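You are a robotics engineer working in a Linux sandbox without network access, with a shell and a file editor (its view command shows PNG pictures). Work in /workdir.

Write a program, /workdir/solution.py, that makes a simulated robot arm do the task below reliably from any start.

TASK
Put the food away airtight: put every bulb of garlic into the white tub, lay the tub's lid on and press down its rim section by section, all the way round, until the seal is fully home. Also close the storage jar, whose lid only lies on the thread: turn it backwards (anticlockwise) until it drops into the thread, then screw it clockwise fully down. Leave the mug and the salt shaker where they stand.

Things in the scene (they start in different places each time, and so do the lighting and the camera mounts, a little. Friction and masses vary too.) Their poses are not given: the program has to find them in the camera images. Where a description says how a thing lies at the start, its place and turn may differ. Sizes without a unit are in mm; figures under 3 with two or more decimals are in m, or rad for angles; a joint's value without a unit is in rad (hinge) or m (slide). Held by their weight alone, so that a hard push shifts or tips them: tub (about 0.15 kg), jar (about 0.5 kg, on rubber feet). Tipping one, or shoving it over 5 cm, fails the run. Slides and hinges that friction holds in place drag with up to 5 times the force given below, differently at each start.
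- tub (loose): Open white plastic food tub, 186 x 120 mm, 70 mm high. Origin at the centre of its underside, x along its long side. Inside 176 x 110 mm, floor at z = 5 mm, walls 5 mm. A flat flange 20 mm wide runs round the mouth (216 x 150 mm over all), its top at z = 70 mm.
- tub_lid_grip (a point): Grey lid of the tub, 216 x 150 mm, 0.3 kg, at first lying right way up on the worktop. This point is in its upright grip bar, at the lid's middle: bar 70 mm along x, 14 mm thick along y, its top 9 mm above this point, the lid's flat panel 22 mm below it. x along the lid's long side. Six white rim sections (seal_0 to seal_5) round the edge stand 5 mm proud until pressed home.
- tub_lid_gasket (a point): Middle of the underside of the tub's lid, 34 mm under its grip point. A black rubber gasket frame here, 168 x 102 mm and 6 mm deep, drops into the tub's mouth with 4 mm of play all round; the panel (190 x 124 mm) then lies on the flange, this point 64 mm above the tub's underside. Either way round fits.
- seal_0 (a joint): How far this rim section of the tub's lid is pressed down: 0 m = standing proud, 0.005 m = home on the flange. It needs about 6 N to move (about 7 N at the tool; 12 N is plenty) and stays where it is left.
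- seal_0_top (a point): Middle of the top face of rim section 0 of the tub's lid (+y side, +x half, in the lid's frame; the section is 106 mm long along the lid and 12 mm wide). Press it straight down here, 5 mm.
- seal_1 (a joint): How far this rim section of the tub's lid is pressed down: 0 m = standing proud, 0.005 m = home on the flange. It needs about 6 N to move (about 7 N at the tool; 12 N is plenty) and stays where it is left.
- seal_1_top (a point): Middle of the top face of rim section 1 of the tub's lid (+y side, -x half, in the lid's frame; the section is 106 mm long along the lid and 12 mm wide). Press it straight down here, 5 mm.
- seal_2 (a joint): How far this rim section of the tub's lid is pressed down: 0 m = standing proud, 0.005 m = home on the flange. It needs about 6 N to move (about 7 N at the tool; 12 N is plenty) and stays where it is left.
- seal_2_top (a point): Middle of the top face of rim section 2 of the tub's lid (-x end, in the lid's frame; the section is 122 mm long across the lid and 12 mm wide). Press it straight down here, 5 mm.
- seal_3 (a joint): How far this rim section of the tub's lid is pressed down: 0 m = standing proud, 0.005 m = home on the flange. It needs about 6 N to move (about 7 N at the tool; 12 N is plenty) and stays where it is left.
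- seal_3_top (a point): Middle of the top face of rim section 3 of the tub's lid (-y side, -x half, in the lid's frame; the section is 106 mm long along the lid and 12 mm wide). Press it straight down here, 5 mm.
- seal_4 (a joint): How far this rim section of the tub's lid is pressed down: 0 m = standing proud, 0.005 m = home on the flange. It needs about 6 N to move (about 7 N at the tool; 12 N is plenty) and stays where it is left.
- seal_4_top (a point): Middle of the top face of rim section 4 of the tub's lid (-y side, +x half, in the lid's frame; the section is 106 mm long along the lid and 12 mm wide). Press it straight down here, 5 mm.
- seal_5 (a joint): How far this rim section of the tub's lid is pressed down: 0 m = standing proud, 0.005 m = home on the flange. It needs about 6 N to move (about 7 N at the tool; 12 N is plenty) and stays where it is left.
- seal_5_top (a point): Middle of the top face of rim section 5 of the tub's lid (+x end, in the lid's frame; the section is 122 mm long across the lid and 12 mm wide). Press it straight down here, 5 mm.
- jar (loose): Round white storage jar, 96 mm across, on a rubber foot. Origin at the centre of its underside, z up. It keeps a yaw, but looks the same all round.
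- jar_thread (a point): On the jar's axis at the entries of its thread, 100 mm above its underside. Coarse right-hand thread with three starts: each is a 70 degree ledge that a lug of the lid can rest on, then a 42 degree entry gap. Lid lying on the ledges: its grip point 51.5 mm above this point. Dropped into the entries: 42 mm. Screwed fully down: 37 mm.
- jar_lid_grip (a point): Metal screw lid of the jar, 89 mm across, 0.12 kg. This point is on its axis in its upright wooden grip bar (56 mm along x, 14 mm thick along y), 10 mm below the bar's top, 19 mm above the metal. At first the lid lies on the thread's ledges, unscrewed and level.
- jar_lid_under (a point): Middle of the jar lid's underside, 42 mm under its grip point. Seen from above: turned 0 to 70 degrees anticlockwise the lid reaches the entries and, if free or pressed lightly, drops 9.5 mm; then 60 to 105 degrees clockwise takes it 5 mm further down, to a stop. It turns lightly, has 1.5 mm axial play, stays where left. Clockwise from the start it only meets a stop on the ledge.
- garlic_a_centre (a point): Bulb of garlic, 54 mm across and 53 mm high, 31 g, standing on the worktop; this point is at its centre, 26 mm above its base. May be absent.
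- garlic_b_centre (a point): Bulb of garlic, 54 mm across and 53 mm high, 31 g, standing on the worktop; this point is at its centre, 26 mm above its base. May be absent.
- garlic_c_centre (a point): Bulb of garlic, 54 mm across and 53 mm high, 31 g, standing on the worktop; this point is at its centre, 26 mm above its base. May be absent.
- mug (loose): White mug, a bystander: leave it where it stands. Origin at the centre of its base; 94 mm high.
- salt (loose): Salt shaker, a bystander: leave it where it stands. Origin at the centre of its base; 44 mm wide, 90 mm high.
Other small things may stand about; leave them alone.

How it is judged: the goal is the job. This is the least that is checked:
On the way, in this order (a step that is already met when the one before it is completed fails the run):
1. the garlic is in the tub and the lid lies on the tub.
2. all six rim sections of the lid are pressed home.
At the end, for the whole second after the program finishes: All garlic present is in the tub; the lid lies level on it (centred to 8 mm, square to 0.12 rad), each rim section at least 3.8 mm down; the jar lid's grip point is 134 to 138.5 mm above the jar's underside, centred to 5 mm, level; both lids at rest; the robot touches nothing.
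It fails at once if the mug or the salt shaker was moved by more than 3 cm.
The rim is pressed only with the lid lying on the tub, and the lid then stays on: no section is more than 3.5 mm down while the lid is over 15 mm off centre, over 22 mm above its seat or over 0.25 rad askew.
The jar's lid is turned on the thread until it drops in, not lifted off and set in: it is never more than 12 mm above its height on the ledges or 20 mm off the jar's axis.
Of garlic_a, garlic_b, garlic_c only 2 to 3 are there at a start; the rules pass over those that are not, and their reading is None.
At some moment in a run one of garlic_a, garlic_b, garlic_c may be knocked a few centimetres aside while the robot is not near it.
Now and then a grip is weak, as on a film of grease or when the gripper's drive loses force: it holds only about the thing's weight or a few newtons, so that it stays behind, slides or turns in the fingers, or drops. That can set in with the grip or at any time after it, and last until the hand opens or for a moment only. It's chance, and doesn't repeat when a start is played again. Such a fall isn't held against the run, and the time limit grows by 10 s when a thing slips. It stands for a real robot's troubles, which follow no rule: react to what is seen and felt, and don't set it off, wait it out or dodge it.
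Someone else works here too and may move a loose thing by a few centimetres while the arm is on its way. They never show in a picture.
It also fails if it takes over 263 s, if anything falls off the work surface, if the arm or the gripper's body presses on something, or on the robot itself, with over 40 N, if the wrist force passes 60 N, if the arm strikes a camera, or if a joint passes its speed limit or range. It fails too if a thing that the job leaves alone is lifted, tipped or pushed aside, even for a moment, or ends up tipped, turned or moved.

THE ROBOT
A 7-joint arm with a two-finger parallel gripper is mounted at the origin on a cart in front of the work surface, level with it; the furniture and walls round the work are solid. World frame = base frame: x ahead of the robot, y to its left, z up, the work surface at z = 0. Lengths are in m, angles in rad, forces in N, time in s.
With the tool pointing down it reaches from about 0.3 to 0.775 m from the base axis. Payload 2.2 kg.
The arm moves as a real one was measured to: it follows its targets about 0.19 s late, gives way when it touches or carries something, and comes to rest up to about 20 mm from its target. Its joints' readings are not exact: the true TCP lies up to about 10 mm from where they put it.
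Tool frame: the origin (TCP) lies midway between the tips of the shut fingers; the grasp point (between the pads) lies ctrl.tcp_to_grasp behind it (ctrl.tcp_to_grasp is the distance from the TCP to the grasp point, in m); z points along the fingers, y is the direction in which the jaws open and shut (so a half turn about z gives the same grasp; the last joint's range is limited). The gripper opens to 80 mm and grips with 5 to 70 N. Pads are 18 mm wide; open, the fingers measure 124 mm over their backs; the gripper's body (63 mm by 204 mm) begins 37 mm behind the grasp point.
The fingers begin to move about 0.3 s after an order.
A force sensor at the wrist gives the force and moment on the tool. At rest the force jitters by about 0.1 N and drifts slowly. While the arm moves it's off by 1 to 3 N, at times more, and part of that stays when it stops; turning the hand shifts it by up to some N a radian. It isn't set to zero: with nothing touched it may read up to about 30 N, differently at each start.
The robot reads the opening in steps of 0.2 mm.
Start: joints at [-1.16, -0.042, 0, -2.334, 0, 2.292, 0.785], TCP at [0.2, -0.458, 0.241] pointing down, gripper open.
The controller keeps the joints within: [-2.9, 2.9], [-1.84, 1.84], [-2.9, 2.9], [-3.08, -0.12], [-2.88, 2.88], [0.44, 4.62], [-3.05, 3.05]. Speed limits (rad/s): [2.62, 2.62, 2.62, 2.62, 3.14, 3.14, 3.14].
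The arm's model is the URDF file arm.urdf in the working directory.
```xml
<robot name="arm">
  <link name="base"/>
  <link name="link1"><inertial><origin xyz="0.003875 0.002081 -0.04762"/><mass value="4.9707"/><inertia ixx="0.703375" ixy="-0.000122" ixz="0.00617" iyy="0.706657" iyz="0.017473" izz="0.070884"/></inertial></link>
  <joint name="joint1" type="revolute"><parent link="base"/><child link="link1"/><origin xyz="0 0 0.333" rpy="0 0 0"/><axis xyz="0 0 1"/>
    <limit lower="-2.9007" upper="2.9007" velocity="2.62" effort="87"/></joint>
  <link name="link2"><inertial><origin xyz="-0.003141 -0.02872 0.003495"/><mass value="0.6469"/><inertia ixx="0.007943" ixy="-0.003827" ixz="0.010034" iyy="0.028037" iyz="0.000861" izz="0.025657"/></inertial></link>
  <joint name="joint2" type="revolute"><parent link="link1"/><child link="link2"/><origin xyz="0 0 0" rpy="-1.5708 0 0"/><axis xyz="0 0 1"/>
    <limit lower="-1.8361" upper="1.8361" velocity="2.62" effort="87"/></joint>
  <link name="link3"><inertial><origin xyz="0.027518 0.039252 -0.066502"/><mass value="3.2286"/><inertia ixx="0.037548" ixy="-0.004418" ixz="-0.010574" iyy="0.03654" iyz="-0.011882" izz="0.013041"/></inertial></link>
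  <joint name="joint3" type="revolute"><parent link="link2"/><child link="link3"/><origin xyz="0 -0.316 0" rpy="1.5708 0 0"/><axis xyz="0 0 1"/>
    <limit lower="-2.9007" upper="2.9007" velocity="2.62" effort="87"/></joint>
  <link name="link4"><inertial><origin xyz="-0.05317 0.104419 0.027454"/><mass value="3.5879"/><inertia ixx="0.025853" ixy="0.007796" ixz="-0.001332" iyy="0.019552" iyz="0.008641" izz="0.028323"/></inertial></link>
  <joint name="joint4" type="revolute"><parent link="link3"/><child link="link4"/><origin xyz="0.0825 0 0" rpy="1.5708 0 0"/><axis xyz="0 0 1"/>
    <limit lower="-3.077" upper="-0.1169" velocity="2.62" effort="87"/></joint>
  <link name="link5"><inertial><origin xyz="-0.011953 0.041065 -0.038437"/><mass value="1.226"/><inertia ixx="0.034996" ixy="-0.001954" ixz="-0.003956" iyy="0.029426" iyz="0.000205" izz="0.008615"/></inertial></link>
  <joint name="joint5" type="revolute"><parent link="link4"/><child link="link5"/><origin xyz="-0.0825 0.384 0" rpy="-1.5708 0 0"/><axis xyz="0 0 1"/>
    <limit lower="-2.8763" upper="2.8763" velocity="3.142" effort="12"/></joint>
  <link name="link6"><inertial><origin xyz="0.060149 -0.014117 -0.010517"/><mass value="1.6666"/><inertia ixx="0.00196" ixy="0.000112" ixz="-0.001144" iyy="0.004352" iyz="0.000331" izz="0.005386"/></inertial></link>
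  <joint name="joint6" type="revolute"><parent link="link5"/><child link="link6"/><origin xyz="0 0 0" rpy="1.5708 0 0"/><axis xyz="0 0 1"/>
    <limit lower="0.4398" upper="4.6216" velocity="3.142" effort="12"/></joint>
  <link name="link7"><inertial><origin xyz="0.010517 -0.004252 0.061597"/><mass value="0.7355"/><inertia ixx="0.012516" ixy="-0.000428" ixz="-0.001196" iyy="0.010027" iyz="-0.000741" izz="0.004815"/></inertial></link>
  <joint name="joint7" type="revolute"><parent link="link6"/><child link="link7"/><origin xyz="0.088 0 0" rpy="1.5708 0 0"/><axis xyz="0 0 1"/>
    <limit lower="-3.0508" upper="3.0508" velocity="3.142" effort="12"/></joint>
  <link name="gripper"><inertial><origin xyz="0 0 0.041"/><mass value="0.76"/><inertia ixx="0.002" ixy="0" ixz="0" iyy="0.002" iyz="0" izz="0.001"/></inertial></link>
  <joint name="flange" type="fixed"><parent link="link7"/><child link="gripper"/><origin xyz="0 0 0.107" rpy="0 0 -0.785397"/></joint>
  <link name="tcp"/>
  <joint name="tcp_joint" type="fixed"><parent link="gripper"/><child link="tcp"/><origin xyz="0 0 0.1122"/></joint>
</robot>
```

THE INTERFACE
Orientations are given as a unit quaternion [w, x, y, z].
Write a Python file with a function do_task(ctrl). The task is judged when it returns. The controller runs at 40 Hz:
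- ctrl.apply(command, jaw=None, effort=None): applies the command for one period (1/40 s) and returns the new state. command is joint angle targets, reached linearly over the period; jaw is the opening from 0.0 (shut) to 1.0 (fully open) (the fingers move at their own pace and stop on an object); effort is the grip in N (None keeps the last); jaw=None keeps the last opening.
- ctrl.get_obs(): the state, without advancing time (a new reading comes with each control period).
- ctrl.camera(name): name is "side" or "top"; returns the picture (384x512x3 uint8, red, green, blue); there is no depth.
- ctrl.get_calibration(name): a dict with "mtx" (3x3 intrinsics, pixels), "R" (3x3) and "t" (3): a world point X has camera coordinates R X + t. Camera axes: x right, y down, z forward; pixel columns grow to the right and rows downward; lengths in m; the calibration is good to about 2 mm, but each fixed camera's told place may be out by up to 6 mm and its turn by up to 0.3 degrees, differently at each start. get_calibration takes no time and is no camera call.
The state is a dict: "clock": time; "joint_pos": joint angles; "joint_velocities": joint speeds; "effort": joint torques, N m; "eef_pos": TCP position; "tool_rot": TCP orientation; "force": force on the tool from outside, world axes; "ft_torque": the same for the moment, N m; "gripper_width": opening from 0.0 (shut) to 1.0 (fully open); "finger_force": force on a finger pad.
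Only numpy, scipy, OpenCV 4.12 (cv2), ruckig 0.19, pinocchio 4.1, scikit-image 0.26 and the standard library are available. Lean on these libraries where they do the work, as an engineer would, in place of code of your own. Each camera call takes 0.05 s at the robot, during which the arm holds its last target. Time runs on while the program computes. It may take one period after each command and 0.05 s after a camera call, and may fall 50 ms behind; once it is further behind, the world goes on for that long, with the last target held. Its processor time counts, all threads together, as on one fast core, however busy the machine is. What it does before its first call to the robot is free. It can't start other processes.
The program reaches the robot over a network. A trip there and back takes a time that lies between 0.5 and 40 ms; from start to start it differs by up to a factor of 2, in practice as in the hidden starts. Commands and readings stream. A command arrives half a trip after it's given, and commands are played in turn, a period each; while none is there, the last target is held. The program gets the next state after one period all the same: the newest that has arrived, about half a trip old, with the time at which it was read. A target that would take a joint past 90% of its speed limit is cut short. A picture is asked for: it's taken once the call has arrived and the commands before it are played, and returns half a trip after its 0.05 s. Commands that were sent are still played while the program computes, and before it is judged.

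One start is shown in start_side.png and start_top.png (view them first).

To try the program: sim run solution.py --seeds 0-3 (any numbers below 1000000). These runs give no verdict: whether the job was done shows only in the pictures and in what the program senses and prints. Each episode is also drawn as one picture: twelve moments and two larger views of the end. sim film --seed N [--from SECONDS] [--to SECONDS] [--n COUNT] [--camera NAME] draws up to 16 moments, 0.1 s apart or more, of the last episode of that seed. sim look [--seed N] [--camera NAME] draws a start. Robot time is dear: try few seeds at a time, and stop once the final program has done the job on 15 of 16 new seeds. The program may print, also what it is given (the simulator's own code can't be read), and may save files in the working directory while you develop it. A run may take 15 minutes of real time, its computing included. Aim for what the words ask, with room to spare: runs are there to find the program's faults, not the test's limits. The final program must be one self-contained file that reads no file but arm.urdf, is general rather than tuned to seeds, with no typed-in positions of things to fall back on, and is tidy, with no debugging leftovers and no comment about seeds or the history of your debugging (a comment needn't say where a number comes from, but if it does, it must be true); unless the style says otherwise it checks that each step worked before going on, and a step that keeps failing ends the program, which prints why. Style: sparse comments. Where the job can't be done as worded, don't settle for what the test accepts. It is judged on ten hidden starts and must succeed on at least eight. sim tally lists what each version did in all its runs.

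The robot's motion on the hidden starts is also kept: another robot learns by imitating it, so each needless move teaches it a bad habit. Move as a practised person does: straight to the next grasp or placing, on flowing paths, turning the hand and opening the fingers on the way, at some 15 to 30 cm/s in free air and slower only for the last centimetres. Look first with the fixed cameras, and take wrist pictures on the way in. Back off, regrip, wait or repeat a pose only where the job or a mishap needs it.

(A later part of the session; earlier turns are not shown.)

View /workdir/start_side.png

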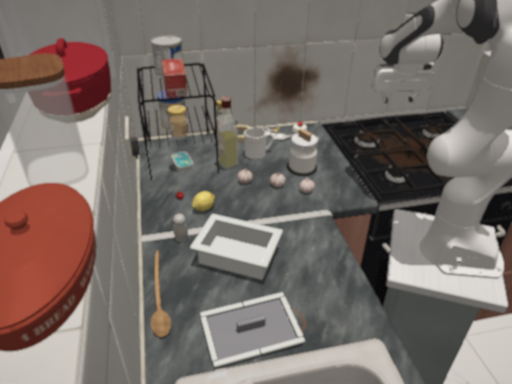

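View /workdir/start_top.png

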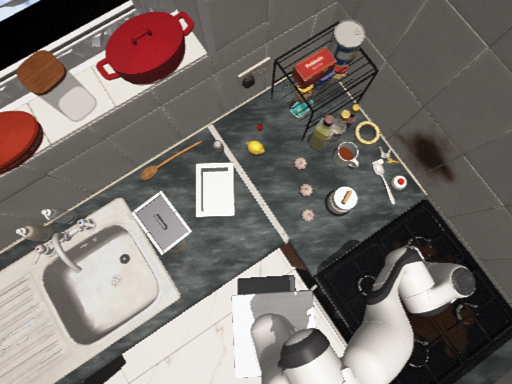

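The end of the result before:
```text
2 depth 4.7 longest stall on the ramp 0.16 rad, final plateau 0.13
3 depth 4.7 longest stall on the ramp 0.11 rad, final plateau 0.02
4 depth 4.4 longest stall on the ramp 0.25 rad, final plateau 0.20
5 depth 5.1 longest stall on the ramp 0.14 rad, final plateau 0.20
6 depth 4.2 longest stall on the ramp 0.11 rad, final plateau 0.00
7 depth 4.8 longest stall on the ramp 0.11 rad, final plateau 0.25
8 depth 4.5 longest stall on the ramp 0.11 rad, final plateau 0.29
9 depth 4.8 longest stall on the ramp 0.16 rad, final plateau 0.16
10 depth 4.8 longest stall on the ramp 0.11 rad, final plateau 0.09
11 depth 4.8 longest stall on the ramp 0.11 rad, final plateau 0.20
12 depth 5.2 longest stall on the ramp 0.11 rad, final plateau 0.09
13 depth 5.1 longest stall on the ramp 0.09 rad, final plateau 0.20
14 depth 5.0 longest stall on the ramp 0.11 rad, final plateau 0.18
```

```bash
cd /workdir && md5sum solution.py && sim run solution.py --seeds 100-103
```

```text
8275ae1c045f9088f136bf48295b37a1  solution.py
seed 100: ran (56.29 s, 0.26 s of it while the program computed)
  peaks (forces smoothed over 0.04 s; joint_speed as a share of its limit): {'wrist_N': 24.02, 'joint_speed': 0.46}; upsets: ['garlic_c knocked at 7.6 s']
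  printed:
    Done.
seed 101: ran (42.93 s, 0.23 s of it while the program computed)
  peaks (forces smoothed over 0.04 s; joint_speed as a share of its limit): {'wrist_N': 22.96, 'joint_speed': 0.68}; upsets: ['garlic_a knocked at 41.4 s']
  printed:
    Done.
seed 102: ran (49.07 s, 0.68 s of it while the program computed)
  peaks (forces smoothed over 0.04 s; joint_speed as a share of its limit): {'wrist_N': 21.95, 'joint_speed': 0.6}; upsets: ['garlic_a was moved 26 mm at 2.9 s', 'garlic_b knocked at 12.3 s']
  printed:
    Done.
seed 103: ran (47.79 s, 0.23 s of it while the program computed)
  peaks (forces smoothed over 0.04 s; joint_speed as a share of its limit): {'wrist_N': 20.43, 'joint_speed': 0.42}; upsets: ['garlic_a was moved 18 mm at 8.1 s', 'garlic_b knocked at 27.1 s']
  printed:
    Done.
seed 100 drawn, picture: /workdir/pics/film_43_100.png
seed 101 drawn, picture: /workdir/pics/film_43_101.png
seed 102 drawn, picture: /workdir/pics/film_43_102.png
seed 103 drawn, picture: /workdir/pics/film_43_103.png
4 run
```

View /workdir/pics/film_43_100.png

View /workdir/pics/film_43_101.png

View /workdir/pics/film_43_102.png

View /workdir/pics/film_43_103.png

```bash
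cd /workdir && md5sum solution.py && cat solution.py | head -c 29000
```

```bash
cd /workdir && cat solution.py | tail -c +29001
```

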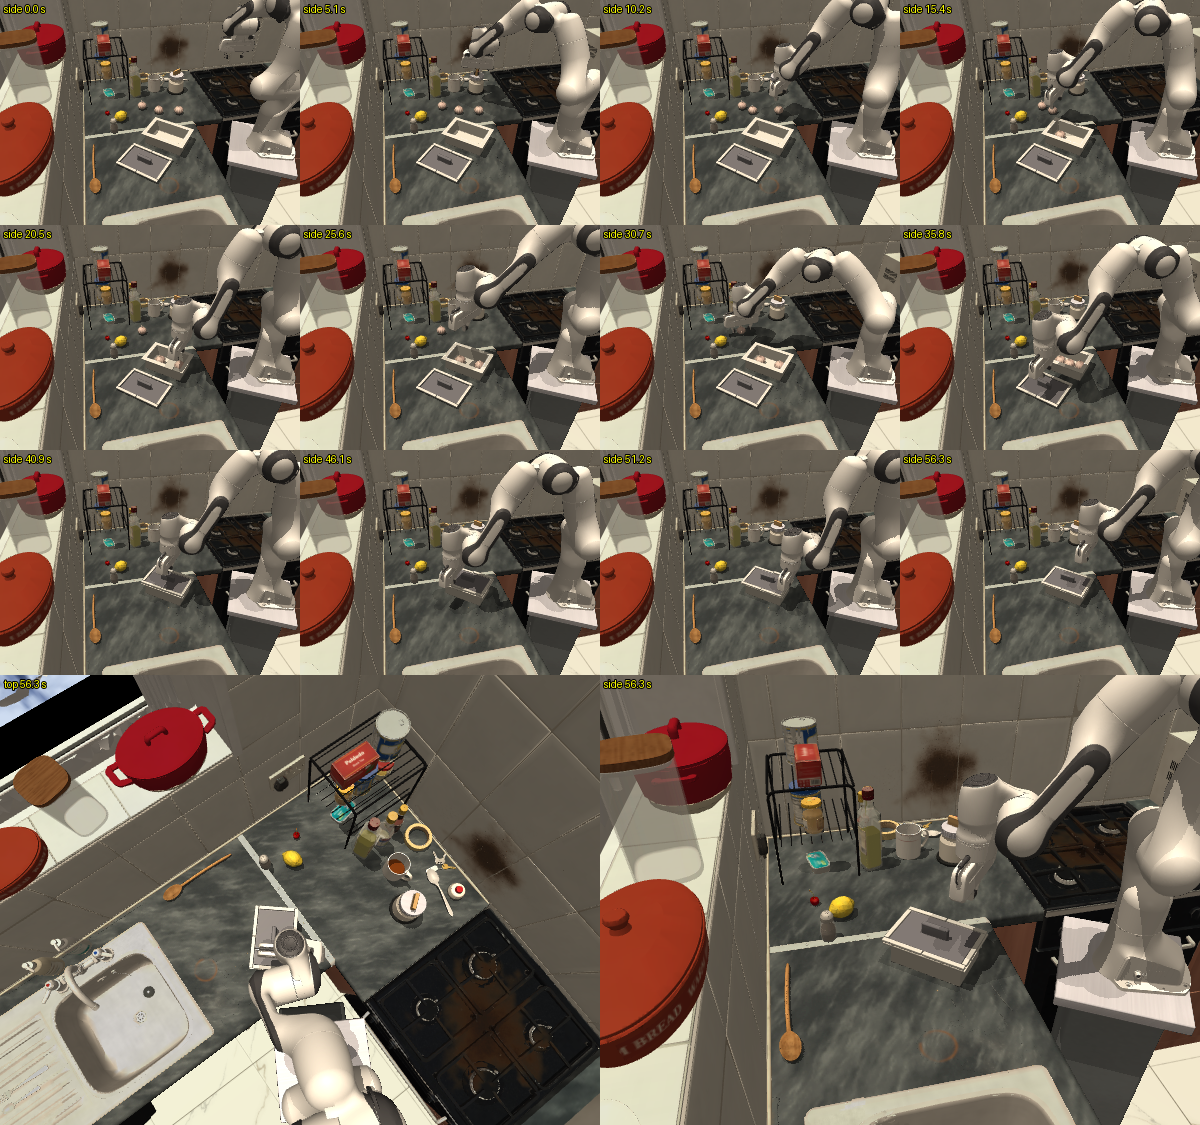

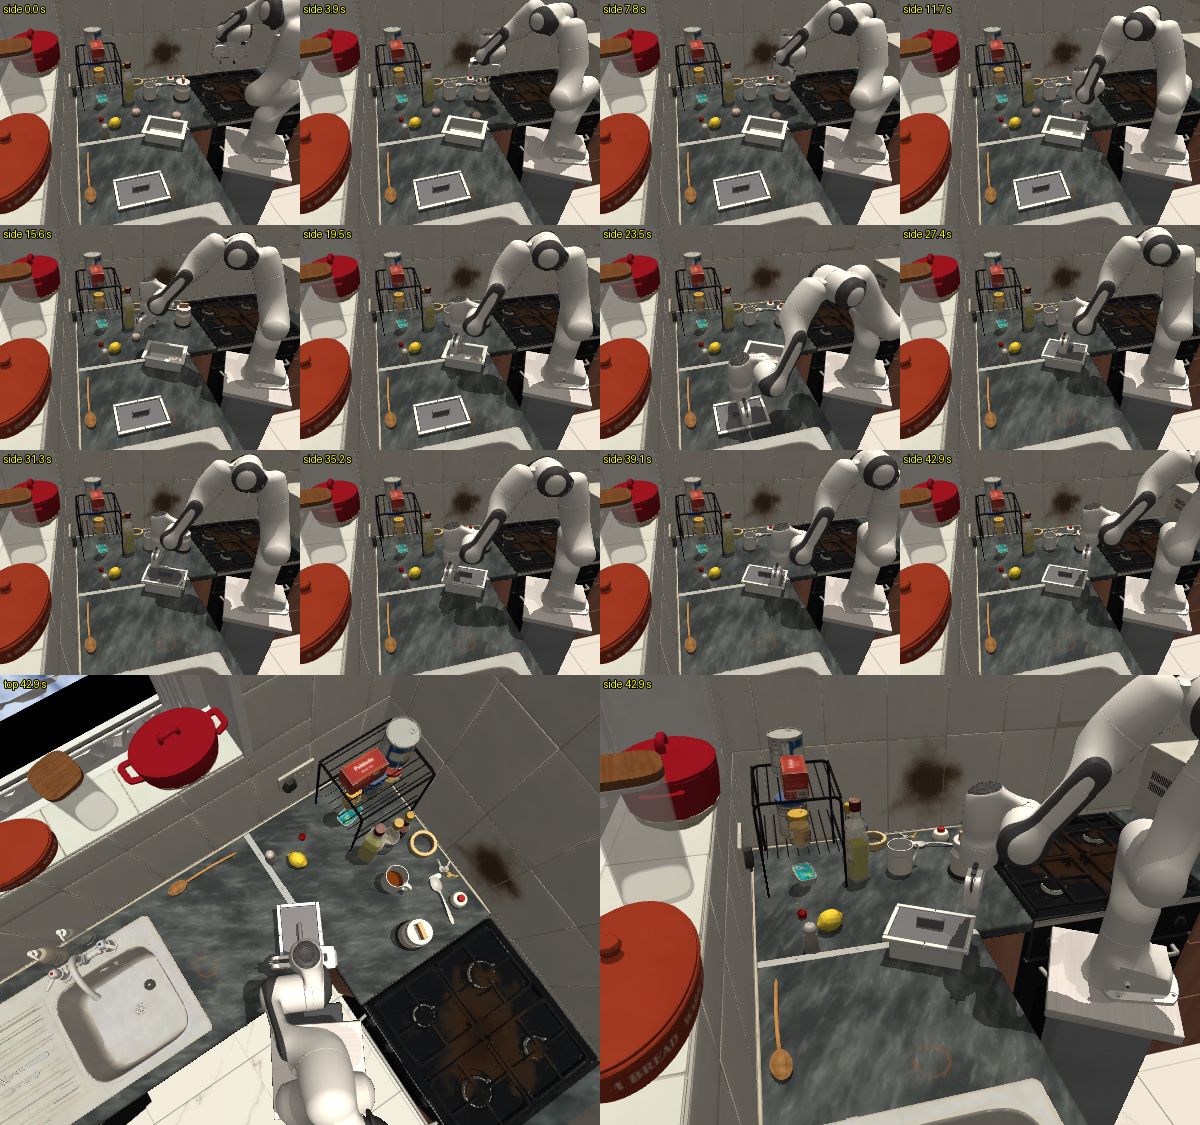

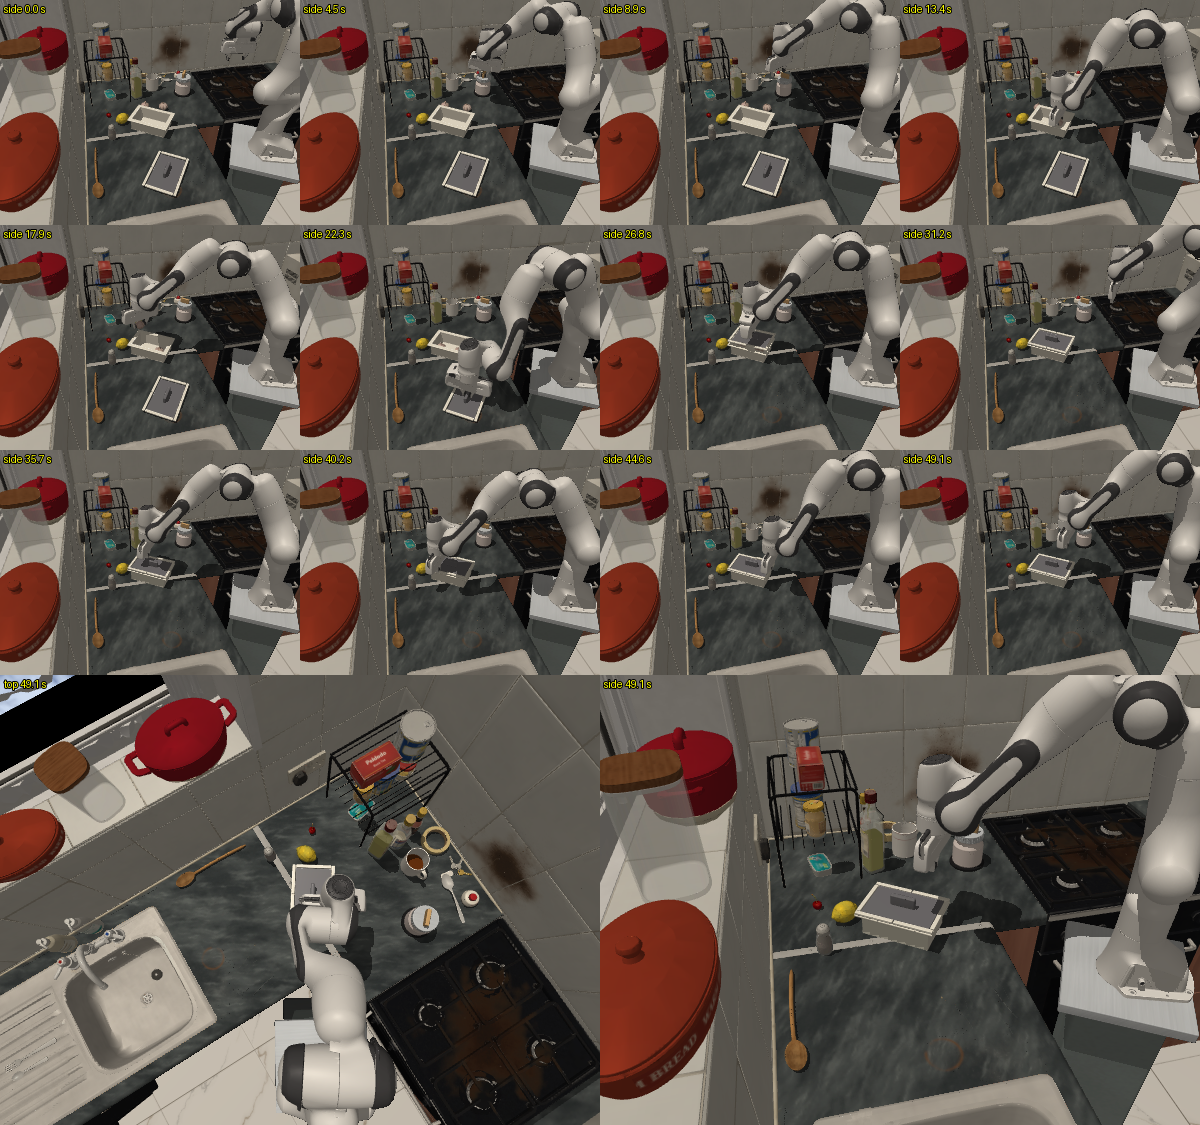

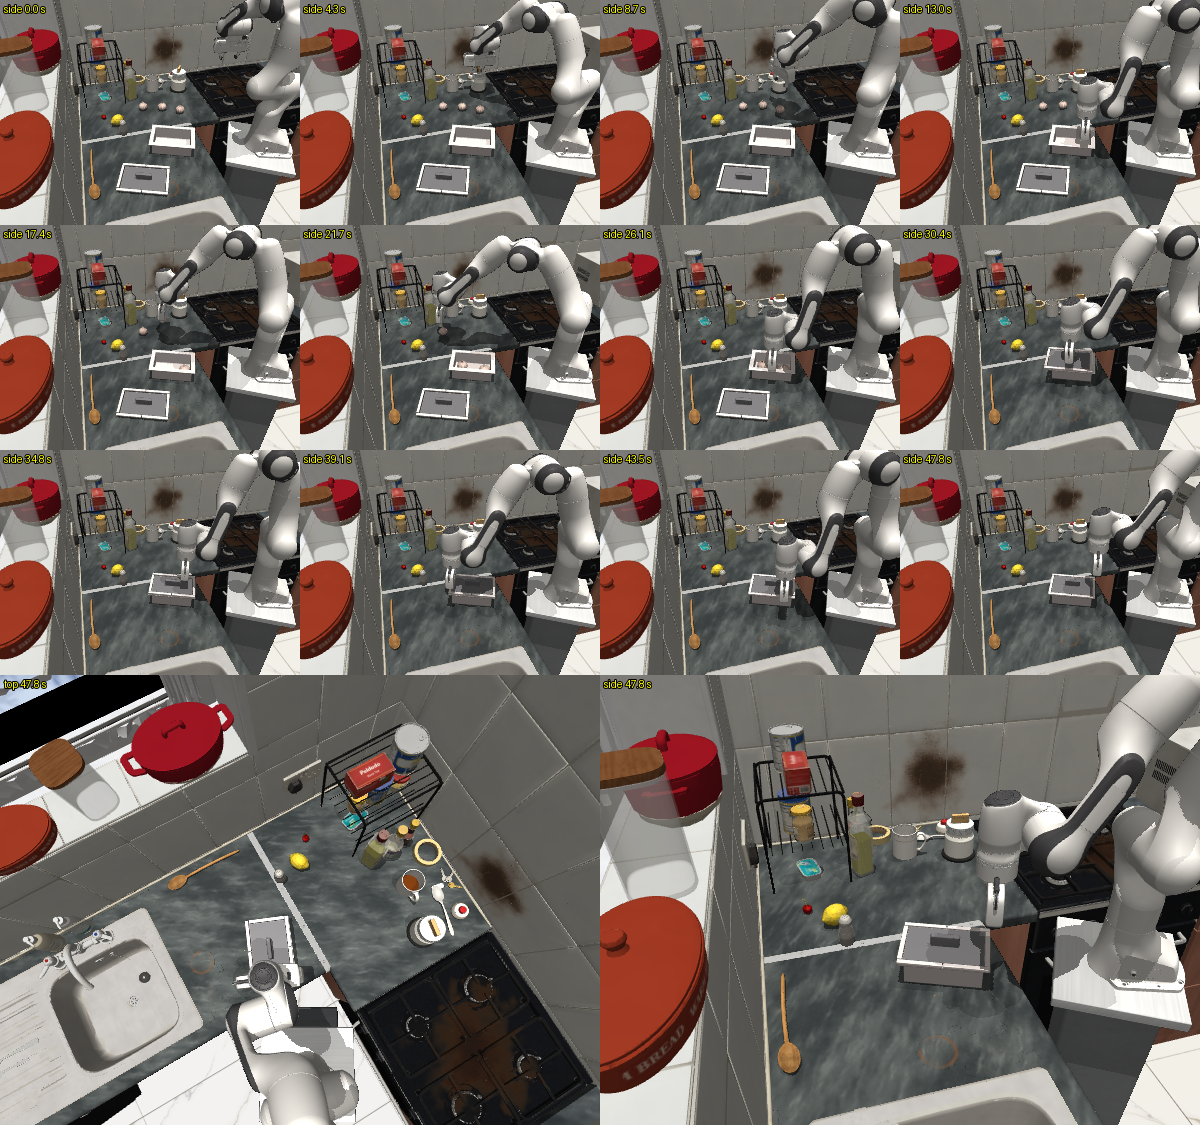

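```text
8275ae1c045f9088f136bf48295b37a1  solution.py
"""Close the jar, put the garlic into the tub, lay the tub's lid on and press its rim home.

Things are located by fitting edge models to the two fixed cameras. The dark cap on the wrist is
fitted the same way, which gives the offset between the joint readings and the cameras' frame.
A pose is [x, y, z, yaw, tilt about x, tilt about y].
"""
from collections import deque
from copy import copy
from dataclasses import dataclass

import cv2
import numpy as np
import pinocchio as pin
import ruckig
from scipy import ndimage
from scipy.optimize import least_squares
from skimage.feature import peak_local_max

cv2.setNumThreads(1)

DT = 1 / 40
MODEL = pin.buildModelFromUrdf("arm.urdf")
DATA = MODEL.createData()
TCP, FLANGE = MODEL.getFrameId("tcp"), MODEL.getFrameId("gripper")
ALIGNED = pin.LOCAL_WORLD_ALIGNED

# The arm's impedance law and joint friction, identified from its logged torques.
JOINT_K = np.diag([40.0, 30, 50, 25, 35, 25, 10])
JOINT_D = np.diag([4.0, 6, 5, 5, 3, 2, 1])
TOOL_K = np.diag([400.0] * 3 + [15.0] * 3)
TOOL_D = np.diag([37.0] * 3 + [2.0] * 3)
FRICTION = np.array([0.9, 1.15, 0.56, 1.0, 0.7, 0.73, 0.53])
ROTOR_INERTIA = np.array([0.06, 0.07, 0.07, 0.07, 0.05, 0.06, 0.033])
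TORQUE_BIAS = np.array([-0.35, -1.2, 0.21, 0.43, 0.0, -0.12, 0.0])
LAG_STEPS = 5
SAG = 0.006  # the fingertips hang about this much lower than the joints read
JAW_SPAN = 0.08
CAMERA_TIME = 0.05
SLANT_TOP = 0.11
ACCEL, JERK_PER_ACCEL = 0.8, 6.0


class Failure(Exception):
    """A step that cannot be completed; the message says why."""


def rot_z(angle):
    return pin.rpy.rpyToMatrix(0.0, 0.0, float(angle))


def wrap(angle, period=np.pi):
    return (angle + period / 2) % period - period / 2


def tool_rotation(yaw, tilt=(0.0, 0.0)):
    return pin.exp3(np.array([*tilt, 0.0])) @ rot_z(yaw) @ np.diag([1.0, -1.0, -1.0])


def slant(tilt):
    """How far the axis of a tilted tool runs sideways per metre of height."""
    axis = tool_rotation(0.0, tilt)[:, 2]
    return axis[:2] / axis[2]


def jacobian(q, frame=TCP):
    return pin.computeFrameJacobian(MODEL, DATA, q, frame, ALIGNED).copy()


def tool_position(q):
    pin.forwardKinematics(MODEL, DATA, q)
    return pin.updateFramePlacement(MODEL, DATA, TCP).translation.copy()


def solve_ik(q, plane, z, offset):
    """Newton steps from a nearby q, keeping the elbow upright (joint 3 at zero).

    plane holds the point where the tool's axis meets the worktop, then the yaw and tilt,
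    so that below SLANT_TOP a tilted hand rises and sinks along its own axis.
    """
    xy, yaw, tilt = plane[:2], plane[2], plane[3:]
    position = np.r_[xy + slant(tilt) * z / (1 + (z / SLANT_TOP) ** 4) ** 0.25, z] - offset
    rotation = tool_rotation(yaw, tilt)
    for _ in range(3):
        J = np.vstack([jacobian(q), np.eye(7)[2]])
        pose = pin.updateFramePlacement(MODEL, DATA, TCP)
        error = np.r_[position - pose.translation, pin.log3(rotation @ pose.rotation.T), -q[2]]
        q = q + np.linalg.solve(J.T @ J + 1e-5 * np.eye(7), J.T @ error)
    return q


class Profile:
    """Jerk-limited motion of a few coordinates whose goal may change at any time."""

    def __init__(self, start):
        n = len(start)
        self.otg, self.inp, self.out = ruckig.Ruckig(n, DT), ruckig.InputParameter(n), ruckig.OutputParameter(n)
        self.inp.synchronization = ruckig.Synchronization.Phase
        self.hold(start)

    def hold(self, position):
        self.pos = self.goal = np.array(position, float)
        self.inp.current_position = list(self.pos)
        self.inp.current_velocity = self.inp.current_acceleration = [0.0] * len(self.pos)
        self.time_left = 0.0

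    def aim(self, goal, speed, accel):
        self.goal = np.array(goal, float)
        self.inp.control_interface = ruckig.ControlInterface.Position
        self.inp.target_position, self.inp.target_velocity = list(self.goal), [0.0] * len(self.goal)
        self.inp.max_velocity, self.inp.max_acceleration = list(speed), list(accel)
        self.inp.max_jerk = [JERK_PER_ACCEL * a for a in accel]
        self.time_left = self.plan().duration

    def glide(self, level, speed):
        """Sinks, slowing to this speed by the level or as soon after it as possible, and goes on at that speed."""
        self.inp.control_interface = ruckig.ControlInterface.Velocity
        self.inp.target_position, self.inp.target_velocity = [level], [-speed]
        self.inp.max_velocity = [0.15]
        braking = self.plan()
        if braking.at_time(braking.duration)[0][0] > level:
            self.inp.control_interface = ruckig.ControlInterface.Position
        self.time_left = np.inf

    def plan(self):
        trajectory = ruckig.Trajectory(len(self.pos))
        self.otg.calculate(self.inp, trajectory)
        return trajectory

    def step(self):
        if self.time_left > 0:
            self.otg.update(self.inp, self.out)
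            self.out.pass_to_input(self.inp)
            self.pos = np.array(self.out.new_position)
            if self.time_left < np.inf:
                self.time_left = max(self.out.trajectory.duration - self.out.time, 0.0)


class Arm:
    """Tracks a tool path given in the cameras' frame; the height can be put under force control."""

    def __init__(self, ctrl):
        self.ctrl = ctrl
        self.obs = ctrl.get_obs()
        self.offset = np.array([0.0, 0.0, -SAG])  # the cameras' frame minus the joint readings' frame
        self.eased_offset = self.offset.copy()
        x, y, z = self.position
        q = self.obs["joint_pos"]
        self.plane = Profile([x, y, q[0] - q[6] + np.pi / 4, 0.0, 0.0])
        self.height = Profile([z])
        self.path = deque([q] * (LAG_STEPS + 1), maxlen=LAG_STEPS + 1)
        self.speed, self.integral = np.zeros(7), np.zeros(7)
        self.push, self.push_trim, self.load = None, 0.0, 0.0
        self.wrenches = deque([np.r_[self.obs["force"], self.obs["ft_torque"]]], maxlen=8)
        self.tare()
        self.jaw, self.effort = 1.0, 20.0
        self.missed = 0

    @property
    def clock(self):
        return self.obs["clock"]

    @property
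    def position(self):
        return self.obs["eef_pos"] + self.eased_offset

    @property
    def yaw(self):
        x_axis = pin.Quaternion(*self.obs["tool_rot"]).matrix()[:, 0]
        return self.plane.pos[2] + wrap(np.arctan2(x_axis[1], x_axis[0]) - self.plane.pos[2])

    @property
    def width(self):
        return self.obs["gripper_width"] * JAW_SPAN

    @property
    def wrench(self):
        return np.mean(list(self.wrenches)[-2:], 0) - self.zero

    def tare(self):
        self.zero = np.mean(self.wrenches, 0)

    def set_jaws(self, width, effort=None):
        self.jaw, self.effort = min(width / JAW_SPAN, 1.0), effort or self.effort

    def aim_plane(self, xy, yaw, tilt=(0.0, 0.0), speed=0.28, turn=1.8):
        way = np.abs(np.asarray(xy) - self.plane.pos[:2]) + 1e-6
        share = np.maximum(way / np.linalg.norm(way), 0.5)
        self.plane.aim([*xy, yaw, *tilt], [*speed * share, turn, 0.3, 0.3], [*ACCEL * share, 5.0, 1.0, 1.0])

    def aim_height(self, z, speed=0.22):
        self.push, self.push_trim = None, 0.0
        self.height.aim([z], [speed], [ACCEL])

    def glide(self, level, speed):
        self.push, self.push_trim = None, 0.0
        self.height.glide(level, speed)

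    def halt(self):
        self.plane.hold(self.plane.pos)

    def rest(self):
        """Takes the height at which the hand has been stopped as the one to hold."""
        self.height.hold([self.position[2]])
        self.path.extend([self.reference()] * len(self.path))
        self.speed = np.zeros(7)

    def feel_height(self, z):
        """The fingertips are known to be at this height: corrects the hand's offset with it."""
        change = z - self.position[2]
        self.offset[2] = self.eased_offset[2] = self.eased_offset[2] + change
        self.height.hold(self.height.pos + change)

    def can_lean(self, xy, yaw, tilt):
        """Whether the joints can follow calmly, well inside their limits, as the hand tilts over xy and sinks."""
        q, upright = self.path[-1], np.r_[xy, yaw, 0.0, 0.0]
        for plane in np.linspace(self.plane.pos, upright, 5):
            q = solve_ik(q, plane, 0.13, self.offset)
        for z in (0.13, 0.07, 0.02):
            stage = q = solve_ik(q, upright, z, self.offset)
            for plane in np.linspace(upright, np.r_[xy, yaw, tilt], int(np.linalg.norm(tilt) / 0.1) + 2):
                before, stage = stage, solve_ik(stage, plane, z, self.offset)
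                margin = np.minimum(stage - MODEL.lowerPositionLimit, MODEL.upperPositionLimit - stage).min()
                if np.abs(stage - before).max() > 0.4 or margin < 0.1 or stage[3] > -0.9:
                    return False
        return True

    def reference(self):
        return solve_ik(self.path[-1], self.plane.pos, self.height.pos[0], self.eased_offset)

    def advance(self):
        self.plane.step()
        if self.push is None:
            self.height.step()
        else:
            self.height.hold([self.position[2]])
        self.eased_offset += np.clip(0.25 * (self.offset - self.eased_offset), -0.001, 0.001)
        speed = (self.reference() - self.path[-1]) / DT
        speed /= max(np.abs(speed / MODEL.velocityLimit).max() / 0.72, 1.0)
        self.path.append(self.path[-1] + DT * speed)
        return speed

    def step(self, lead=0.0):
        """One control period: the target is offset so that the soft arm's lag and friction cancel."""
        periods, self.missed = 1 + self.missed, 0
        for _ in range(periods):
            speed = self.advance()
        q, error = self.path[-1], self.path[0] - self.obs["joint_pos"]
        J = jacobian(q)
        weight, urge = self.load, 0.0
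        if self.push is not None:
            up = np.linalg.solve(np.vstack([J, np.eye(7)[2]]), np.eye(7)[2])
            speed, self.speed, error = (v - up * (J[2] @ v) for v in (speed, self.speed, error))
            shortfall = self.push - self.wrench[2]
            self.push_trim = np.clip(self.push_trim + 2.0 * DT * shortfall, -5.0, 5.0)
            weight, urge = weight - self.push - self.push_trim, -0.004 * max(shortfall, 0.0) * up
        accel = np.clip((speed - self.speed) / (periods * DT), -6, 6)
        self.speed = speed
        flange = jacobian(q, FLANGE)
        stiffness = JOINT_K + flange.T @ TOOL_K @ flange
        self.integral += 0.8 * DT * stiffness @ np.clip(error, -0.004, 0.004)
        self.integral = np.clip(self.integral, -1.5 * FRICTION, 1.5 * FRICTION)
        torque = pin.rnea(MODEL, DATA, q, speed, 0.9 * accel).copy() - pin.computeGeneralizedGravity(MODEL, DATA, q)
        torque += (JOINT_D + flange.T @ TOOL_D @ flange) @ (speed + 0.5 * DT * accel) + weight * J[2] + self.integral
        torque += TORQUE_BIAS + ROTOR_INERTIA * accel + 0.9 * FRICTION * np.tanh((speed + 7 * error + urge) / 0.012)
        command = q + 0.4 * error + lead * speed + np.linalg.solve(stiffness, torque)
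        command = np.clip(command, MODEL.lowerPositionLimit + 0.02, MODEL.upperPositionLimit - 0.02)
        self.obs = self.ctrl.apply(command, jaw=self.jaw, effort=self.effort)
        self.wrenches.append(np.r_[self.obs["force"], self.obs["ft_torque"]])

    def run(self, until, limit=10.0):
        """Steps until the condition holds; False if the time runs out first."""
        for _ in range(round(limit / DT)):
            if until():
                return True
            self.step()
        return bool(until())

    def pause(self, seconds):
        self.run(lambda: False, seconds)

    def picture(self, name):
        """A picture taken on the move, and the joint angles at that moment."""
        self.step(lead=0.04)
        before = self.obs
        picture = self.ctrl.camera(name)
        self.obs = self.ctrl.get_obs()
        self.missed = min(round((self.clock - before["clock"]) / DT), 4)
        share = 1 - CAMERA_TIME / max(self.clock - before["clock"], CAMERA_TIME)
        return picture, before["joint_pos"] + share * (self.obs["joint_pos"] - before["joint_pos"])


def orientation(pose):
    return pin.exp3(np.array([pose[4], pose[5], 0.0])) @ rot_z(pose[3])


def place(pose, points):
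    return np.asarray(points, float) @ orientation(pose).T + pose[:3]


def ramp(x, low, high):
    return np.clip((x - low) / (high - low), 0, 1)


def corners(half_x, half_y, *heights):
    return np.array([[x, y, z] for z in heights for x in (-half_x, half_x) for y in (-half_y, half_y)])


@dataclass
class Edge:
    """Samples of an outline; normals point from its bright to its dark side."""
    points: np.ndarray
    normals: np.ndarray
    weight: float = 1.0
    facing: tuple = (-np.inf, np.inf)  # used where the tangent of the view angle along the normal is in this range
    channel: str = "grey"
    wall: np.ndarray = None  # for upright edges, the normals of the walls whose facing counts instead


def rectangle(half_x, half_y, z, sign=1, spacing=0.008):
    points, normals = [], []
    for axis, (out, along) in enumerate(((half_x, half_y), (half_y, half_x))):
        for side in (-1, 1):
            for s in np.linspace(-1, 1, int(2 * along / spacing) + 2)[1:-1] * along:
                points.append([side * out, s, z] if axis == 0 else [s, side * out, z])
                normals.append(sign * side * np.eye(3)[axis])
    return np.array(points), np.array(normals)


def circle(radius, z, sign=1, stretch=1.0):
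    angles = np.linspace(0, 2 * np.pi, 40, endpoint=False)
    normals = np.c_[np.cos(angles), np.sin(angles), 0 * angles]
    return radius * normals * [stretch, 1, 1] + [0, 0, z], sign * normals


AWAY, TOWARDS = (-np.inf, 0.05), (0.05, np.inf)
RIM_TOP = 0.0175
UPRIGHTS = corners(0.093, 0.060, *np.linspace(0.005, 0.04, 8))
TUB = [Edge(*rectangle(0.108, 0.075, 0.070), 1.0, AWAY), Edge(*rectangle(0.108, 0.075, 0.0685), 0.6, TOWARDS),
       Edge(*rectangle(0.088, 0.055, 0.070, -1), 0.8, (0.1, np.inf)),
       Edge(*rectangle(0.093, 0.060, 0.001), 0.5, (0.4, np.inf)),
       Edge(UPRIGHTS, np.sign(UPRIGHTS) * [1, 0, 0], 1.0, (0.6, np.inf), wall=np.sign(UPRIGHTS) * [0, 1, 0])]
LID = [Edge(*rectangle(0.108, 0.075, RIM_TOP), 1.0, AWAY),
       Edge(*rectangle(0.108, 0.075, RIM_TOP - 0.003), 0.5, TOWARDS),
       Edge(*rectangle(0.096, 0.063, RIM_TOP, -1), 1.0, AWAY),
       Edge(*rectangle(0.096, 0.063, RIM_TOP - 0.002, -1), 0.5, TOWARDS)]
JAR_METAL, JAR_DROP, JAR_SCREW = 0.1325, 0.0095, 0.005  # top of the jar's lid on the ledges, and how far it sinks


def jar_lid(metal):
    return [Edge(*circle(0.0445, metal), 1.0, AWAY), Edge(*circle(0.0445, metal), 0.5, TOWARDS),
            Edge(*rectangle(0.028, 0.007, metal + 0.029, spacing=0.004), 1.0, AWAY, "wood"),
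            Edge(*rectangle(0.028, 0.007, metal, spacing=0.004), 0.6, TOWARDS, "wood")]


JAR_FOOT = [Edge(*circle(0.048, 0.013), 2.0, (0.3, np.inf))]
CAP = [Edge(*circle(0.0327, 0.0, -1, stretch=1.035))]
CAP_IN_WRIST = pin.SE3(pin.rpy.rpyToMatrix(-np.pi / 2, 0.0, -0.2), np.array([0.088, 0.0735, 0.0]))


class Camera:
    def __init__(self, calibration, gamma):
        self.gamma = gamma  # edges are located in brightness raised to this power, so that blur does not shift them
        self.K, self.R, self.t = (np.array(calibration[key], float) for key in ("mtx", "R", "t"))
        self.balance = None

    @property
    def centre(self):
        return -self.R.T @ self.t

    def project(self, points):
        p = (points @ self.R.T + self.t) @ self.K.T
        return p[..., :2] / p[..., 2:]

    def sample(self, image, pixels):
        return cv2.remap(image, pixels.astype(np.float32), None, cv2.INTER_LINEAR)

    def rectify(self, image, grid, z):
        """The image as seen on the level plane at height z; rows run along x, columns along y."""
        to_world = np.array([[0, grid.step, grid.low[0]], [grid.step, 0, grid.low[1]], [0, 0, z]])
        H = self.K @ (self.R @ to_world + np.outer(self.t, [0, 0, 1]))
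        return cv2.warpPerspective(image, H, grid.shape[::-1], flags=cv2.INTER_LINEAR | cv2.WARP_INVERSE_MAP)

    def load(self, picture):
        rgb = picture.astype(np.float32)
        red, green, blue = cv2.split(cv2.GaussianBlur(rgb, (3, 3), 0.7) + 12)
        redness, yellowness = cv2.log(red / green), cv2.log(green / blue)
        self.grey = cv2.transform(rgb, np.full((1, 3), 1 / 3))
        if self.balance is None:
            worktop = [self.rectify(c, WORKSPACE, 0.0) for c in (self.grey, redness, yellowness)]
            self.balance = [np.median(c[WORKSPACE.in_reach]) for c in worktop]
        self.redness, self.yellowness = redness - self.balance[1], yellowness - self.balance[2]
        self.wood = 250 * np.clip(self.redness + self.yellowness, 0, 0.6) + 40
        self.hidden = np.zeros(self.grey.shape, np.float32)

    def silhouette(self, points, mask):
        cv2.fillConvexPoly(mask, cv2.convexHull(np.round(self.project(points)).astype(np.int32)), 1.0)
        return mask

    def without(self, mask):
        """The same picture with more of it hidden."""
        other = copy(self)
        other.hidden = np.maximum(self.hidden, mask)
        return other

    def hide_arm(self, capsules):
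        for a, b, radius in capsules:
            balls = np.linspace(a, b, 8)
            sizes = self.K[0, 0] * radius / (balls @ self.R[2] + self.t[2])
            for pixel, size in zip(self.project(balls), sizes):
                cv2.circle(self.hidden, (int(pixel[0] + 0.5), int(pixel[1] + 0.5)), int(size + 1), 1.0, -1)


class Grid:
    def __init__(self, low, high, step):
        self.low, self.step = np.array(low, float), step
        self.shape = tuple(int(n) + 1 for n in np.round((np.array(high) - self.low) / step))
        self.xy = self.low + step * np.moveaxis(np.indices(self.shape), 0, -1)
        reach = np.hypot(self.xy[..., 0], self.xy[..., 1])
        self.in_reach = (reach > 0.3) & (reach < 0.78)

    def lookup(self, values, xy):
        return ndimage.map_coordinates(values, np.moveaxis((xy - self.low) / self.step, -1, 0), order=1, mode="nearest")


WORKSPACE, COARSE_WORKSPACE = (Grid((0.15, -0.62), (0.90, 0.62), step) for step in (0.004, 0.006))


def arm_capsules(q, offset):
    pin.framesForwardKinematics(MODEL, DATA, q)
    shoulder, upper, elbow, forearm, wrist = (DATA.oMi[j] for j in (2, 3, 4, 5, 6))
    tool = DATA.oMf[TCP]
    parts = [(shoulder, (0, 0, 0), upper, (0, 0, 0), 0.10),
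             (upper, (0, 0, 0), elbow, (0, 0, 0), 0.10),
             (elbow, (0, 0, 0), forearm, (0, 0, -0.22), 0.085),
             (forearm, (0, 0.03, -0.22), forearm, (0, 0.08, 0), 0.06),
             (forearm, (0, 0.06, 0), wrist, (0.02, 0, 0), 0.06),
             (wrist, (0.088, 0.035, 0), tool, (0, 0, -0.13), 0.052),
             (tool, (0, -0.075, -0.078), tool, (0, 0.075, -0.078), 0.038),
             (tool, (0, -0.04, -0.02), tool, (0, 0.04, -0.02), 0.022)]
    return [(A.act(np.array(a, float)) + offset, B.act(np.array(b, float)) + offset, r) for A, a, B, b, r in parts]


@dataclass
class Fit:
    pose: np.ndarray
    support: float  # share of the outline in view that lies on a picture edge
    seen: float  # share of the outline that is in view

    @property
    def score(self):
        return self.seen * (self.support - 0.3)


def measure_edges(camera, model, pose, reach, masked):
    """For each sample in view: the point, its picture normal, the edge found within reach, its clarity and weight."""
    rows, total = [], 0.0
    steps = np.arange(-reach - 1, reach + 1.01, 0.5)
    R = orientation(pose)
    for edge in model:
        points, normals = edge.points @ R.T + pose[:3], edge.normals @ R.T
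        view = camera.centre - points
        facing = np.sum(view * (normals if edge.wall is None else edge.wall @ R.T), 1) / (view @ R[:, 2])
        used = (facing >= edge.facing[0]) & (facing < edge.facing[1])
        total += edge.weight * used.sum()
        if masked:
            used &= camera.sample(camera.hidden, camera.project(points)[None])[0] < 0.1
        if not used.any():
            continue
        points, normals = points[used], normals[used]
        pixels = camera.project(points)
        tangents = np.cross(normals, R[:, 2]) if edge.wall is None else R[:, 2]
        along = camera.project(points + 1e-3 * tangents) - pixels
        along /= np.linalg.norm(along, axis=1, keepdims=True)
        across = along[:, ::-1] * [1, -1]
        across *= np.sign(np.sum(across * (camera.project(points + 1e-3 * normals) - pixels), 1))[:, None]
        line = pixels[:, None] + steps[:, None] * across[:, None]
        image = getattr(camera, edge.channel)
        profile = sum(camera.sample(image, line + s * along[:, None]) for s in (-0.7, 0, 0.7)) / 3
        light = (profile / 255) ** (camera.gamma if edge.channel == "grey" else 1)
        fall = light[:, :-3] - light[:, 3:]
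        i = np.arange(len(points))
        k = np.argmax(fall[:, 1:-1], 1) + 1
        before, peak, after = fall[i, k - 1], fall[i, k], fall[i, k + 1]
        shift = steps[k] + 0.75 + 0.25 * (after - before) / np.maximum(2 * peak - before - after, 1e-6)
        contrast = (profile[i, k] - profile[i, k + 3]) / (profile[i, k] + 20)
        clarity = ramp(contrast, 0.03, 0.12) * (peak >= np.maximum(before, after))
        rows.append(np.c_[points, across, np.sum(across * pixels, 1) + shift, clarity, np.full(len(i), edge.weight)])
    return np.vstack(rows) if rows else np.zeros((0, 8)), total


PLANAR = (0.05, 0.05, 0, 0.5, 0, 0)


def fit(cameras, model, guess, spread=PLANAR, reaches=(3, 1.5), masked=True):
    """Robust edge fit of a pose; spread is how far each coordinate is expected to lie from the guess."""
    pose, spread = np.array(guess, float), np.array(spread, float)
    free = spread > 0
    for reach in reaches:
        errors, slopes, clarity, weights, total = [], [], [], [], 0.0
        for camera in cameras:
            rows, count = measure_edges(camera, model, pose, reach, masked)
            points, across = rows[:, :3], rows[:, 3:5]
            pixels = camera.project(points)
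            shifted = camera.project(points + 1e-4 * np.eye(3)[:, None])
            per_metre = np.sum(across * (shifted - pixels), 2).T / 1e-4
            slopes.append(np.c_[per_metre, np.cross(points - pose[:3], per_metre)[:, [2, 0, 1]]][:, free])
            errors.append(rows[:, 5] - np.sum(across * pixels, 1))
            clarity.append(rows[:, 6])
            weights.append(rows[:, 7])
            total += count
        errors, slopes, clarity, weights = map(np.concatenate, (errors, slopes, clarity, weights))
        left = errors
        for scale in reach * np.array([0.7, 0.45, 0.3, 0.3]):
            w = clarity * weights / (1 + (left / scale) ** 2) ** 2
            change = np.linalg.solve(slopes.T * w @ slopes + np.diag(spread[free] ** -2.0),
                                     slopes.T * w @ errors + (guess - pose)[free] / spread[free] ** 2)
            left = errors - slopes @ change
        pose[free] += change
    support = np.sum(weights * clarity * (np.abs(left) < 0.8)) / max(weights.sum(), 1e-6)
    return Fit(pose, support, weights.sum() / total)


def search(cameras, edges, grid, yaws, z=0.0, count=3):
    """The poses on the grid at which the outline best matches the pictures' gradients."""
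    field = 0
    for camera in cameras:
        view = cv2.GaussianBlur(cv2.log(camera.rectify(camera.grey, grid, z + edges[0].points[0, 2]) + 20), (5, 5), 0.8)
        gradient = np.dstack([cv2.Sobel(view, cv2.CV_32F, 0, 1), cv2.Sobel(view, cv2.CV_32F, 1, 0)])
        shown = 1 - camera.rectify(camera.hidden, grid, z + edges[0].points[0, 2])
        field = field - gradient * (shown / np.sqrt(np.sum(gradient ** 2, 2) + 0.5))[..., None]
    points, normals = np.vstack([e.points for e in edges]), np.vstack([e.normals for e in edges])
    half = int(np.linalg.norm(points[:, :2], axis=1).max() / grid.step) + 1
    field = np.pad(field, ((half, half), (half, half), (0, 0)))
    scores = np.zeros((len(yaws), *grid.shape), np.float32)
    for score, yaw in zip(scores, yaws):
        cells = np.round((points @ rot_z(yaw).T)[:, :2] / grid.step).astype(int) + half
        template = np.zeros((2 * half + 1, 2 * half + 1, 2), np.float32)
        template[cells[:, 0], cells[:, 1]] = (normals @ rot_z(yaw).T)[:, :2]
        score[:] = cv2.matchTemplate(field, template, cv2.TM_CCORR)
    peaks = peak_local_max(scores.max(0) * grid.in_reach, min_distance=4, num_peaks=count, exclude_border=False)
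    return [np.array([*grid.xy[i, j], z, yaws[scores[:, i, j].argmax()], 0, 0]) for i, j in peaks]


def align(camera, points, pixels):
    """Corrects the camera's told pose so that the points fall on the pixels."""
    R, centre = camera.R, camera.centre

    def misfit(x):
        camera.R = R @ pin.exp3(x[:3])
        camera.t = -camera.R @ (centre + x[3:])
        return np.r_[(camera.project(points) - pixels).ravel() / 0.4, x / 0.004]

    misfit(least_squares(misfit, np.zeros(6), method="lm").x)


def best_fit(cameras, model, guesses, **options):
    return max((fit(cameras, model, guess, **options) for guess in guesses), key=lambda f: f.score)


def wrist_cap(q):
    pin.forwardKinematics(MODEL, DATA, q)
    cap = DATA.oMi[6] * CAP_IN_WRIST
    tilt = pin.log3(pin.Quaternion.FromTwoVectors(np.eye(3)[2], cap.rotation[:, 2].copy()).matrix())
    return np.r_[cap.translation, q[0], tilt[:2]]


FLANGE_TOP, LID_SEAT = 0.070, 0.064
GARLIC_Z, GARLIC_RADIUS = 0.021, 0.027
GARLIC = [Edge(*circle(0.0235, GARLIC_Z))]
TUB_OUTLINE, LID_OUTLINE = [TUB[0], TUB[2]], [LID[0], LID[2]]
ANY_YAW = np.linspace(0, np.pi, 24, endpoint=False)


def distance(a, b):
    return np.linalg.norm(np.asarray(a)[:2] - np.asarray(b)[:2])


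def disc(radius):
    n = int(radius) + 1
    return np.clip(radius + 0.5 - np.hypot(*np.mgrid[-n:n + 1, -n:n + 1]), 0, 1).astype(np.float32)


def pink_patches(camera, redness, least=0.45):
    """Centres and scores of the round pink patches of a garlic bulb's size."""
    pink = ramp(camera.redness, redness - 0.018, redness + 0.018) * (1 - ramp(camera.redness, 0.24, 0.30))
    pink *= (1 - ramp(camera.yellowness, 0.10, 0.16)) * ramp(camera.grey / camera.balance[0], 0.7, 1.0)
    pink = camera.rectify((pink * (1 - camera.hidden)).astype(np.float32), WORKSPACE, GARLIC_Z)
    core, wide = (disc(r / WORKSPACE.step) for r in (0.023, 0.046))
    inside, around = (cv2.filter2D(pink, -1, k) for k in (core, wide))
    score = inside / core.sum() - (around - inside) / (wide.sum() - core.sum())
    found = []
    for cell in peak_local_max(score * WORKSPACE.in_reach, min_distance=8, threshold_abs=least, exclude_border=False):
        xy = WORKSPACE.xy[tuple(cell)]
        window = tuple(slice(max(i - 12, 0), i + 13) for i in cell)
        for _ in range(3):
            mass = pink[window] * (np.linalg.norm(WORKSPACE.xy[window] - xy, axis=2) < 0.032)
            xy = np.tensordot(mass, WORKSPACE.xy[window], 2) / mass.sum()
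        found.append((xy, score[tuple(cell)]))
    return found


class Scene:
    """What the cameras have shown so far, in the top camera's frame."""

    def __init__(self, arm):
        self.arm = arm
        self.top = Camera(arm.ctrl.get_calibration("top"), 1.5)
        self.side = Camera(arm.ctrl.get_calibration("side"), 2.2)
        self.joints, self.fresh, self.clutter = {}, [], []
        self.shoot(self.top, self.side)
        self.tub = self.locate("tub", TUB, TUB_OUTLINE)
        self.lid = self.locate("tub's lid", LID, LID_OUTLINE)
        points, pixels = [], []
        for model, pose, z in ((TUB, self.tub, FLANGE_TOP), (LID, self.lid, RIM_TOP)):
            from_side = fit([self.side], model, pose, reaches=(6, 4, 2, 1.5)).pose
            points.append(place(pose, corners(0.108, 0.075, z)))
            pixels.append(self.side.project(place(from_side, corners(0.108, 0.075, z))))
        align(self.side, np.vstack(points), np.vstack(pixels))
        self.locate_jar()
        self.garlic = self.loose_garlic()
        self.clutter = [(top, self.clutter_distance(z)) for z, top in ((0.03, 0.06), (0.08, 0.095))]

    def shoot(self, *cameras):
        self.fresh = cameras
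        for camera in cameras:
            picture, self.joints[camera] = self.arm.picture("top" if camera is self.top else "side")
            camera.load(picture)
            camera.hide_arm(arm_capsules(self.joints[camera], self.arm.offset))

    def locate(self, name, model, outline):
        found = best_fit([self.top], model, search([self.top], outline, COARSE_WORKSPACE, ANY_YAW), reaches=(4, 3, 1.5))
        if found.support < 0.6:
            raise Failure(f"cannot find the {name}")
        return found.pose

    def locate_jar(self):
        """Finds the jar from above, and from the side whether its lid is on the ledges or already in the entries."""
        model, guesses = jar_lid(JAR_METAL - JAR_DROP / 2), []
        for pose in search([self.top], model[:1], WORKSPACE, [0.0], count=8):
            patch = G
```

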